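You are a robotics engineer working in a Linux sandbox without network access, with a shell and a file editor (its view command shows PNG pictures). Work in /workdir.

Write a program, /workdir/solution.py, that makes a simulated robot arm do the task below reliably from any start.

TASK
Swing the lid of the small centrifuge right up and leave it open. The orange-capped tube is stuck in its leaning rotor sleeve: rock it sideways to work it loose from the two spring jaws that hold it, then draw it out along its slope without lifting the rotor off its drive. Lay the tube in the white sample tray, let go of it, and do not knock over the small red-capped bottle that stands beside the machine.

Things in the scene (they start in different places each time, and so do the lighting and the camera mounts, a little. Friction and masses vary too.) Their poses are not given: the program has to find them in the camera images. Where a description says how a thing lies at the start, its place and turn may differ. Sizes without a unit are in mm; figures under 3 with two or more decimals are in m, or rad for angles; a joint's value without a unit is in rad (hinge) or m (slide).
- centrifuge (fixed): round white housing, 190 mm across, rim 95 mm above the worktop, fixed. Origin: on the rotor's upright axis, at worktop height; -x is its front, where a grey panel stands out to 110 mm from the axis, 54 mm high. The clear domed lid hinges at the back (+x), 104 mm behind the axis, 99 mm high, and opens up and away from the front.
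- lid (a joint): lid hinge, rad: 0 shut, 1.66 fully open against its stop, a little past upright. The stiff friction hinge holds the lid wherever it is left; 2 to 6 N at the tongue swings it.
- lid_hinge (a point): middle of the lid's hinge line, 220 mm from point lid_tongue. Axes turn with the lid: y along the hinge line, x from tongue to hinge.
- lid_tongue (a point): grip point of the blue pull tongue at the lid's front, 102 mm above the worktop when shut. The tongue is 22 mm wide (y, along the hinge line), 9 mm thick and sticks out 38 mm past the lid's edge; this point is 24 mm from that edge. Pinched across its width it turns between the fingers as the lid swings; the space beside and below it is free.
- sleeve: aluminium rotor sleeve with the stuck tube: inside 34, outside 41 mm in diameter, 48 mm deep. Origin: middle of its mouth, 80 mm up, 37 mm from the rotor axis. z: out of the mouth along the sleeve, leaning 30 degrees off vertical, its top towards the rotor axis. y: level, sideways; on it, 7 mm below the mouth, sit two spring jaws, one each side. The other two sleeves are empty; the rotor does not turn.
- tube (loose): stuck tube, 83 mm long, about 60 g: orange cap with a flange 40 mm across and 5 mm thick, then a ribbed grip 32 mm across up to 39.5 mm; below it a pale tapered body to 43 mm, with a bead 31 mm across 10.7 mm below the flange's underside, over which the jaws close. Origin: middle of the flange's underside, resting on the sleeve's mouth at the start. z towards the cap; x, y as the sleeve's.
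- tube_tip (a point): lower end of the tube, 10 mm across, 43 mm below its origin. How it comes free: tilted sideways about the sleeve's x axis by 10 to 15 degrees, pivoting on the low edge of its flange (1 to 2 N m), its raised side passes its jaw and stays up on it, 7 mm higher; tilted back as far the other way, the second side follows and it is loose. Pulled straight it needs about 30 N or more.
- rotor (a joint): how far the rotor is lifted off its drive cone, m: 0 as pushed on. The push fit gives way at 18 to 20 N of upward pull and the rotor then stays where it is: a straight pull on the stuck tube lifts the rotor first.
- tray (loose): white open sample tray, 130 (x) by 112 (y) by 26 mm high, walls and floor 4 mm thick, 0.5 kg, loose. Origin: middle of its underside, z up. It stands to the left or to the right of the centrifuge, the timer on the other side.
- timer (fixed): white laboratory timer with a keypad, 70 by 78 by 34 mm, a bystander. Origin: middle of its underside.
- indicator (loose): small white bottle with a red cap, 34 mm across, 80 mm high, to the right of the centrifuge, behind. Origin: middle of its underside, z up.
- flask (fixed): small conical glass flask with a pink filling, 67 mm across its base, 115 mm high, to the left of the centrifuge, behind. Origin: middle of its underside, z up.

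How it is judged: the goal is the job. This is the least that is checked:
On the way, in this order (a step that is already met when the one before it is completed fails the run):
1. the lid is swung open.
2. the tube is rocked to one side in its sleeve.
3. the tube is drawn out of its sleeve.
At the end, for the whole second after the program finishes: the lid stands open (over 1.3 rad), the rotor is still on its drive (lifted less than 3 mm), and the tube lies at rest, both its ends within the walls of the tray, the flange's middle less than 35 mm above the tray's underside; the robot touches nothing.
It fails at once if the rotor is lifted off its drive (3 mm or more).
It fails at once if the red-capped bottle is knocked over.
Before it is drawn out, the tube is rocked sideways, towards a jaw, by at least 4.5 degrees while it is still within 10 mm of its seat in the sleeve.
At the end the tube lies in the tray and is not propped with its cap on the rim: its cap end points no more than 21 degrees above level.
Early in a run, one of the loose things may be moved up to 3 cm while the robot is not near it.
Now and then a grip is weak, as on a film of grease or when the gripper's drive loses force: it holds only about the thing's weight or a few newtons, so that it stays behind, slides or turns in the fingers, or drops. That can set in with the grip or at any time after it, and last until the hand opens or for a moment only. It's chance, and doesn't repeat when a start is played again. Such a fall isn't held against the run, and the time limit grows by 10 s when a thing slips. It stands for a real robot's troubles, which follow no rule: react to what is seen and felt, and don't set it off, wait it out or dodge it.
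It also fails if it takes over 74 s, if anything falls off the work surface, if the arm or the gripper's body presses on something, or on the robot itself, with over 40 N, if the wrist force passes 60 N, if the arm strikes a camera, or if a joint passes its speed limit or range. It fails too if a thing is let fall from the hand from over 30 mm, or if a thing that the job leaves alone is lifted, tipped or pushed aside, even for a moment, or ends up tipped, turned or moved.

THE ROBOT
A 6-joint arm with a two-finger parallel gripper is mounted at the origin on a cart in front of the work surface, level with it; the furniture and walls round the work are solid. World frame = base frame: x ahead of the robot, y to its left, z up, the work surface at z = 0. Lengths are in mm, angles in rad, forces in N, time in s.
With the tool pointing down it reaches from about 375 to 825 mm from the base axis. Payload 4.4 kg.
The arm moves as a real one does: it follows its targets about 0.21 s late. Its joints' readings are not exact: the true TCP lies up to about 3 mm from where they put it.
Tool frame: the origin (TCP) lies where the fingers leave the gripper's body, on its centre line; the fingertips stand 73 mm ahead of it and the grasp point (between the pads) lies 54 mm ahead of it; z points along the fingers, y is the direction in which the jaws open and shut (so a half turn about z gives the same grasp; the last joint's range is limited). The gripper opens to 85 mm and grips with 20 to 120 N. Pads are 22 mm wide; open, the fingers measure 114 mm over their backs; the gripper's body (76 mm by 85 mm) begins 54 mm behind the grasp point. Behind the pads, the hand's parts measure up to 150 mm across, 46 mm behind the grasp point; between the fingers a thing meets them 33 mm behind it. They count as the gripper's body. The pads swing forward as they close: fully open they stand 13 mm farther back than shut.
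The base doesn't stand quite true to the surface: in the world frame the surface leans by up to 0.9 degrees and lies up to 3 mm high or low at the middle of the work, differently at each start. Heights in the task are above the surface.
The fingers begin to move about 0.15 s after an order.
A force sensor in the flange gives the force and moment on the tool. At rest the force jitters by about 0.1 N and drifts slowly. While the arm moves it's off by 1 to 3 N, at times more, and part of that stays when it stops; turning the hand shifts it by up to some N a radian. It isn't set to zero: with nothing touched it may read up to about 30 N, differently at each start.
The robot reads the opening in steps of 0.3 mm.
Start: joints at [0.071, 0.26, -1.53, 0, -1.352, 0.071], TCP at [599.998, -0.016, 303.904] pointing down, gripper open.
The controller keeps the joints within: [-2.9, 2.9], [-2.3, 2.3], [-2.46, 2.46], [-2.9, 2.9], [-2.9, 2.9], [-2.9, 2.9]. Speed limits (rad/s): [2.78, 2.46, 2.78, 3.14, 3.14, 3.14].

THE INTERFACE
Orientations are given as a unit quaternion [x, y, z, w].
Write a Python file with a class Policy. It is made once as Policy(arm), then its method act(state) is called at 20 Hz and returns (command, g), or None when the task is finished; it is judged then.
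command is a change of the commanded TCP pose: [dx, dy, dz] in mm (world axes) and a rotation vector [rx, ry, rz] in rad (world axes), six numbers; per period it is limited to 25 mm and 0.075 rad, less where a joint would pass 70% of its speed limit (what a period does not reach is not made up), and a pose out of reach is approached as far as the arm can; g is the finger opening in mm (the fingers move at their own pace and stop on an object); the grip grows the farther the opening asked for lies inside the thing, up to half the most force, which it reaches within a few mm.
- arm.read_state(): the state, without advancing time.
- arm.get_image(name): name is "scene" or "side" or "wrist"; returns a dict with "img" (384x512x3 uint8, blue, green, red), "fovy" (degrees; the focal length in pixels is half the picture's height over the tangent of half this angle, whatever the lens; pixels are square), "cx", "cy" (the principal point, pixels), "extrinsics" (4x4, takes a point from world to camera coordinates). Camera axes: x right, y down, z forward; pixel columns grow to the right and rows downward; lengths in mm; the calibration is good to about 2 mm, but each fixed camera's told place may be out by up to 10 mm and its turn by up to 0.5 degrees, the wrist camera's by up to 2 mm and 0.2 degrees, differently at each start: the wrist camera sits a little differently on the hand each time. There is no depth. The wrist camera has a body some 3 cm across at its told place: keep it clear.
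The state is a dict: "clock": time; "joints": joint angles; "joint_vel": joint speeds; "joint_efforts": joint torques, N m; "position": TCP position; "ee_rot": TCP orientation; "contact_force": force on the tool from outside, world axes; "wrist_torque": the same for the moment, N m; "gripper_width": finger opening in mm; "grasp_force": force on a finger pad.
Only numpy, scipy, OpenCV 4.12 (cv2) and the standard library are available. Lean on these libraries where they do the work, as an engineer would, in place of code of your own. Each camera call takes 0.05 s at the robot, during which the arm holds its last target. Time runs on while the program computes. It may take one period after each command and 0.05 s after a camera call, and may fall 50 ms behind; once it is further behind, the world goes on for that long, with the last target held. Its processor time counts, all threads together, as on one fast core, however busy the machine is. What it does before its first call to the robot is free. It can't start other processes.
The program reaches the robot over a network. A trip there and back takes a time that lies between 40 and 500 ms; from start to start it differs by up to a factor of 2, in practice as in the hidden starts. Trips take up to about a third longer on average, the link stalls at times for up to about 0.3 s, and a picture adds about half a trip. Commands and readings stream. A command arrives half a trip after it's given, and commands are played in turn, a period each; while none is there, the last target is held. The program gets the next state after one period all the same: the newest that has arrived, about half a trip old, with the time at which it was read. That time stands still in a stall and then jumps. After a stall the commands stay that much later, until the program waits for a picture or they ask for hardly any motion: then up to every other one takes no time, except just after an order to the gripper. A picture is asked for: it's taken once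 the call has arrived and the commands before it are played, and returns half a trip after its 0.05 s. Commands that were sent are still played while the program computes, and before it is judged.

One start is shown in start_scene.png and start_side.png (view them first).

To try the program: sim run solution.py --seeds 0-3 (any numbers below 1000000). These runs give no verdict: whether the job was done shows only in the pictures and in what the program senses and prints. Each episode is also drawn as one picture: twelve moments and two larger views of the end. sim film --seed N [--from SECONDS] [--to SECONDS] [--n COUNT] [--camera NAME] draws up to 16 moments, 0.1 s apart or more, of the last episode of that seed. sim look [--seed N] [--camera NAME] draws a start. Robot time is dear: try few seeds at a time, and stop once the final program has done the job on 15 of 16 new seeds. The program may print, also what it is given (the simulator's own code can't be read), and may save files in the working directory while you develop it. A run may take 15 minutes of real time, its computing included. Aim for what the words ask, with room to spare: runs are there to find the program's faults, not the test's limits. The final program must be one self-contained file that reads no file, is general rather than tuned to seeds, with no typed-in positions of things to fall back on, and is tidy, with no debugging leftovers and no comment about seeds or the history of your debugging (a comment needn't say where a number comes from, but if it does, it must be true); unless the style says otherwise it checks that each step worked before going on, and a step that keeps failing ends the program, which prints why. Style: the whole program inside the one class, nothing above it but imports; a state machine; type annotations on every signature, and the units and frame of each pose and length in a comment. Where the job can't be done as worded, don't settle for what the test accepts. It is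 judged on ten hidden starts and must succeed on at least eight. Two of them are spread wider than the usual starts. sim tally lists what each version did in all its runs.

View /workdir/start_scene.png

View /workdir/start_side.png

```bash
cd /workdir; ls -la; sim --help; sim run --help; sim look --help; sim film --help; nproc; python3 -V
```

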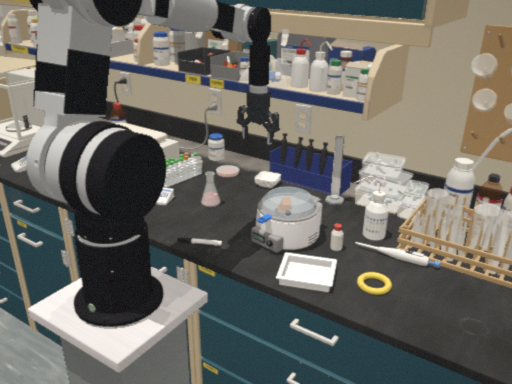

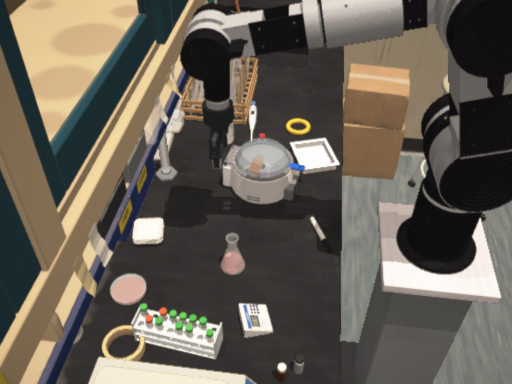

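```text
total 584
drwxr-xr-x  3 agent agent   4096 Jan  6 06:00 .
drwxr-xr-x 23 root  root    4096 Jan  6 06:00 ..
drwxr-xr-x  2 agent agent   4096 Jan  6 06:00 pics
-rw-r--r--  1 agent agent 320110 Jan  1  1970 start_scene.png
-rw-r--r--  1 agent agent 258452 Jan  1  1970 start_side.png
usage: sim [-h] {run,look,film,tally} ...

positional arguments:
  {run,look,film,tally}

options:
  -h, --help            show this help message and exit
usage: sim run [-h] [--seeds SEEDS] [--film] program

positional arguments:
  program

options:
  -h, --help     show this help message and exit
  --seeds SEEDS
  --film
usage: sim look [-h] [--seed SEED] [--camera CAMERA]

options:
  -h, --help       show this help message and exit
  --seed SEED
  --camera CAMERA
usage: sim film [-h] [--seed SEED] [--from START] [--to STOP] [--n N]
                [--camera CAMERA]

options:
  -h, --help       show this help message and exit
  --seed SEED
  --from START
  --to STOP
  --n N
  --camera CAMERA
4
Python 3.13.15
```

```bash
cd /workdir; for s in 0 1 2 3; do sim look --seed $s; done; sim look --seed 0 --camera wrist; ls pics; sim tally; python3 -c "import matplotlib" ; pip list 2>/dev/null
```

```text
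picture: /workdir/pics/look_1.png
picture: /workdir/pics/look_2.png
picture: /workdir/pics/look_3.png
picture: /workdir/pics/look_4.png
picture: /workdir/pics/look_5.png
look_1.png
look_2.png
look_3.png
look_4.png
look_5.png
no runs yet
Traceback (most recent call last):
  File "<string>", line 1, in <module>
    import matplotlib
ModuleNotFoundError: No module named 'matplotlib'
```

View /workdir/pics/look_1.png

View /workdir/pics/look_2.png

View /workdir/pics/look_3.png

View /workdir/pics/look_5.png

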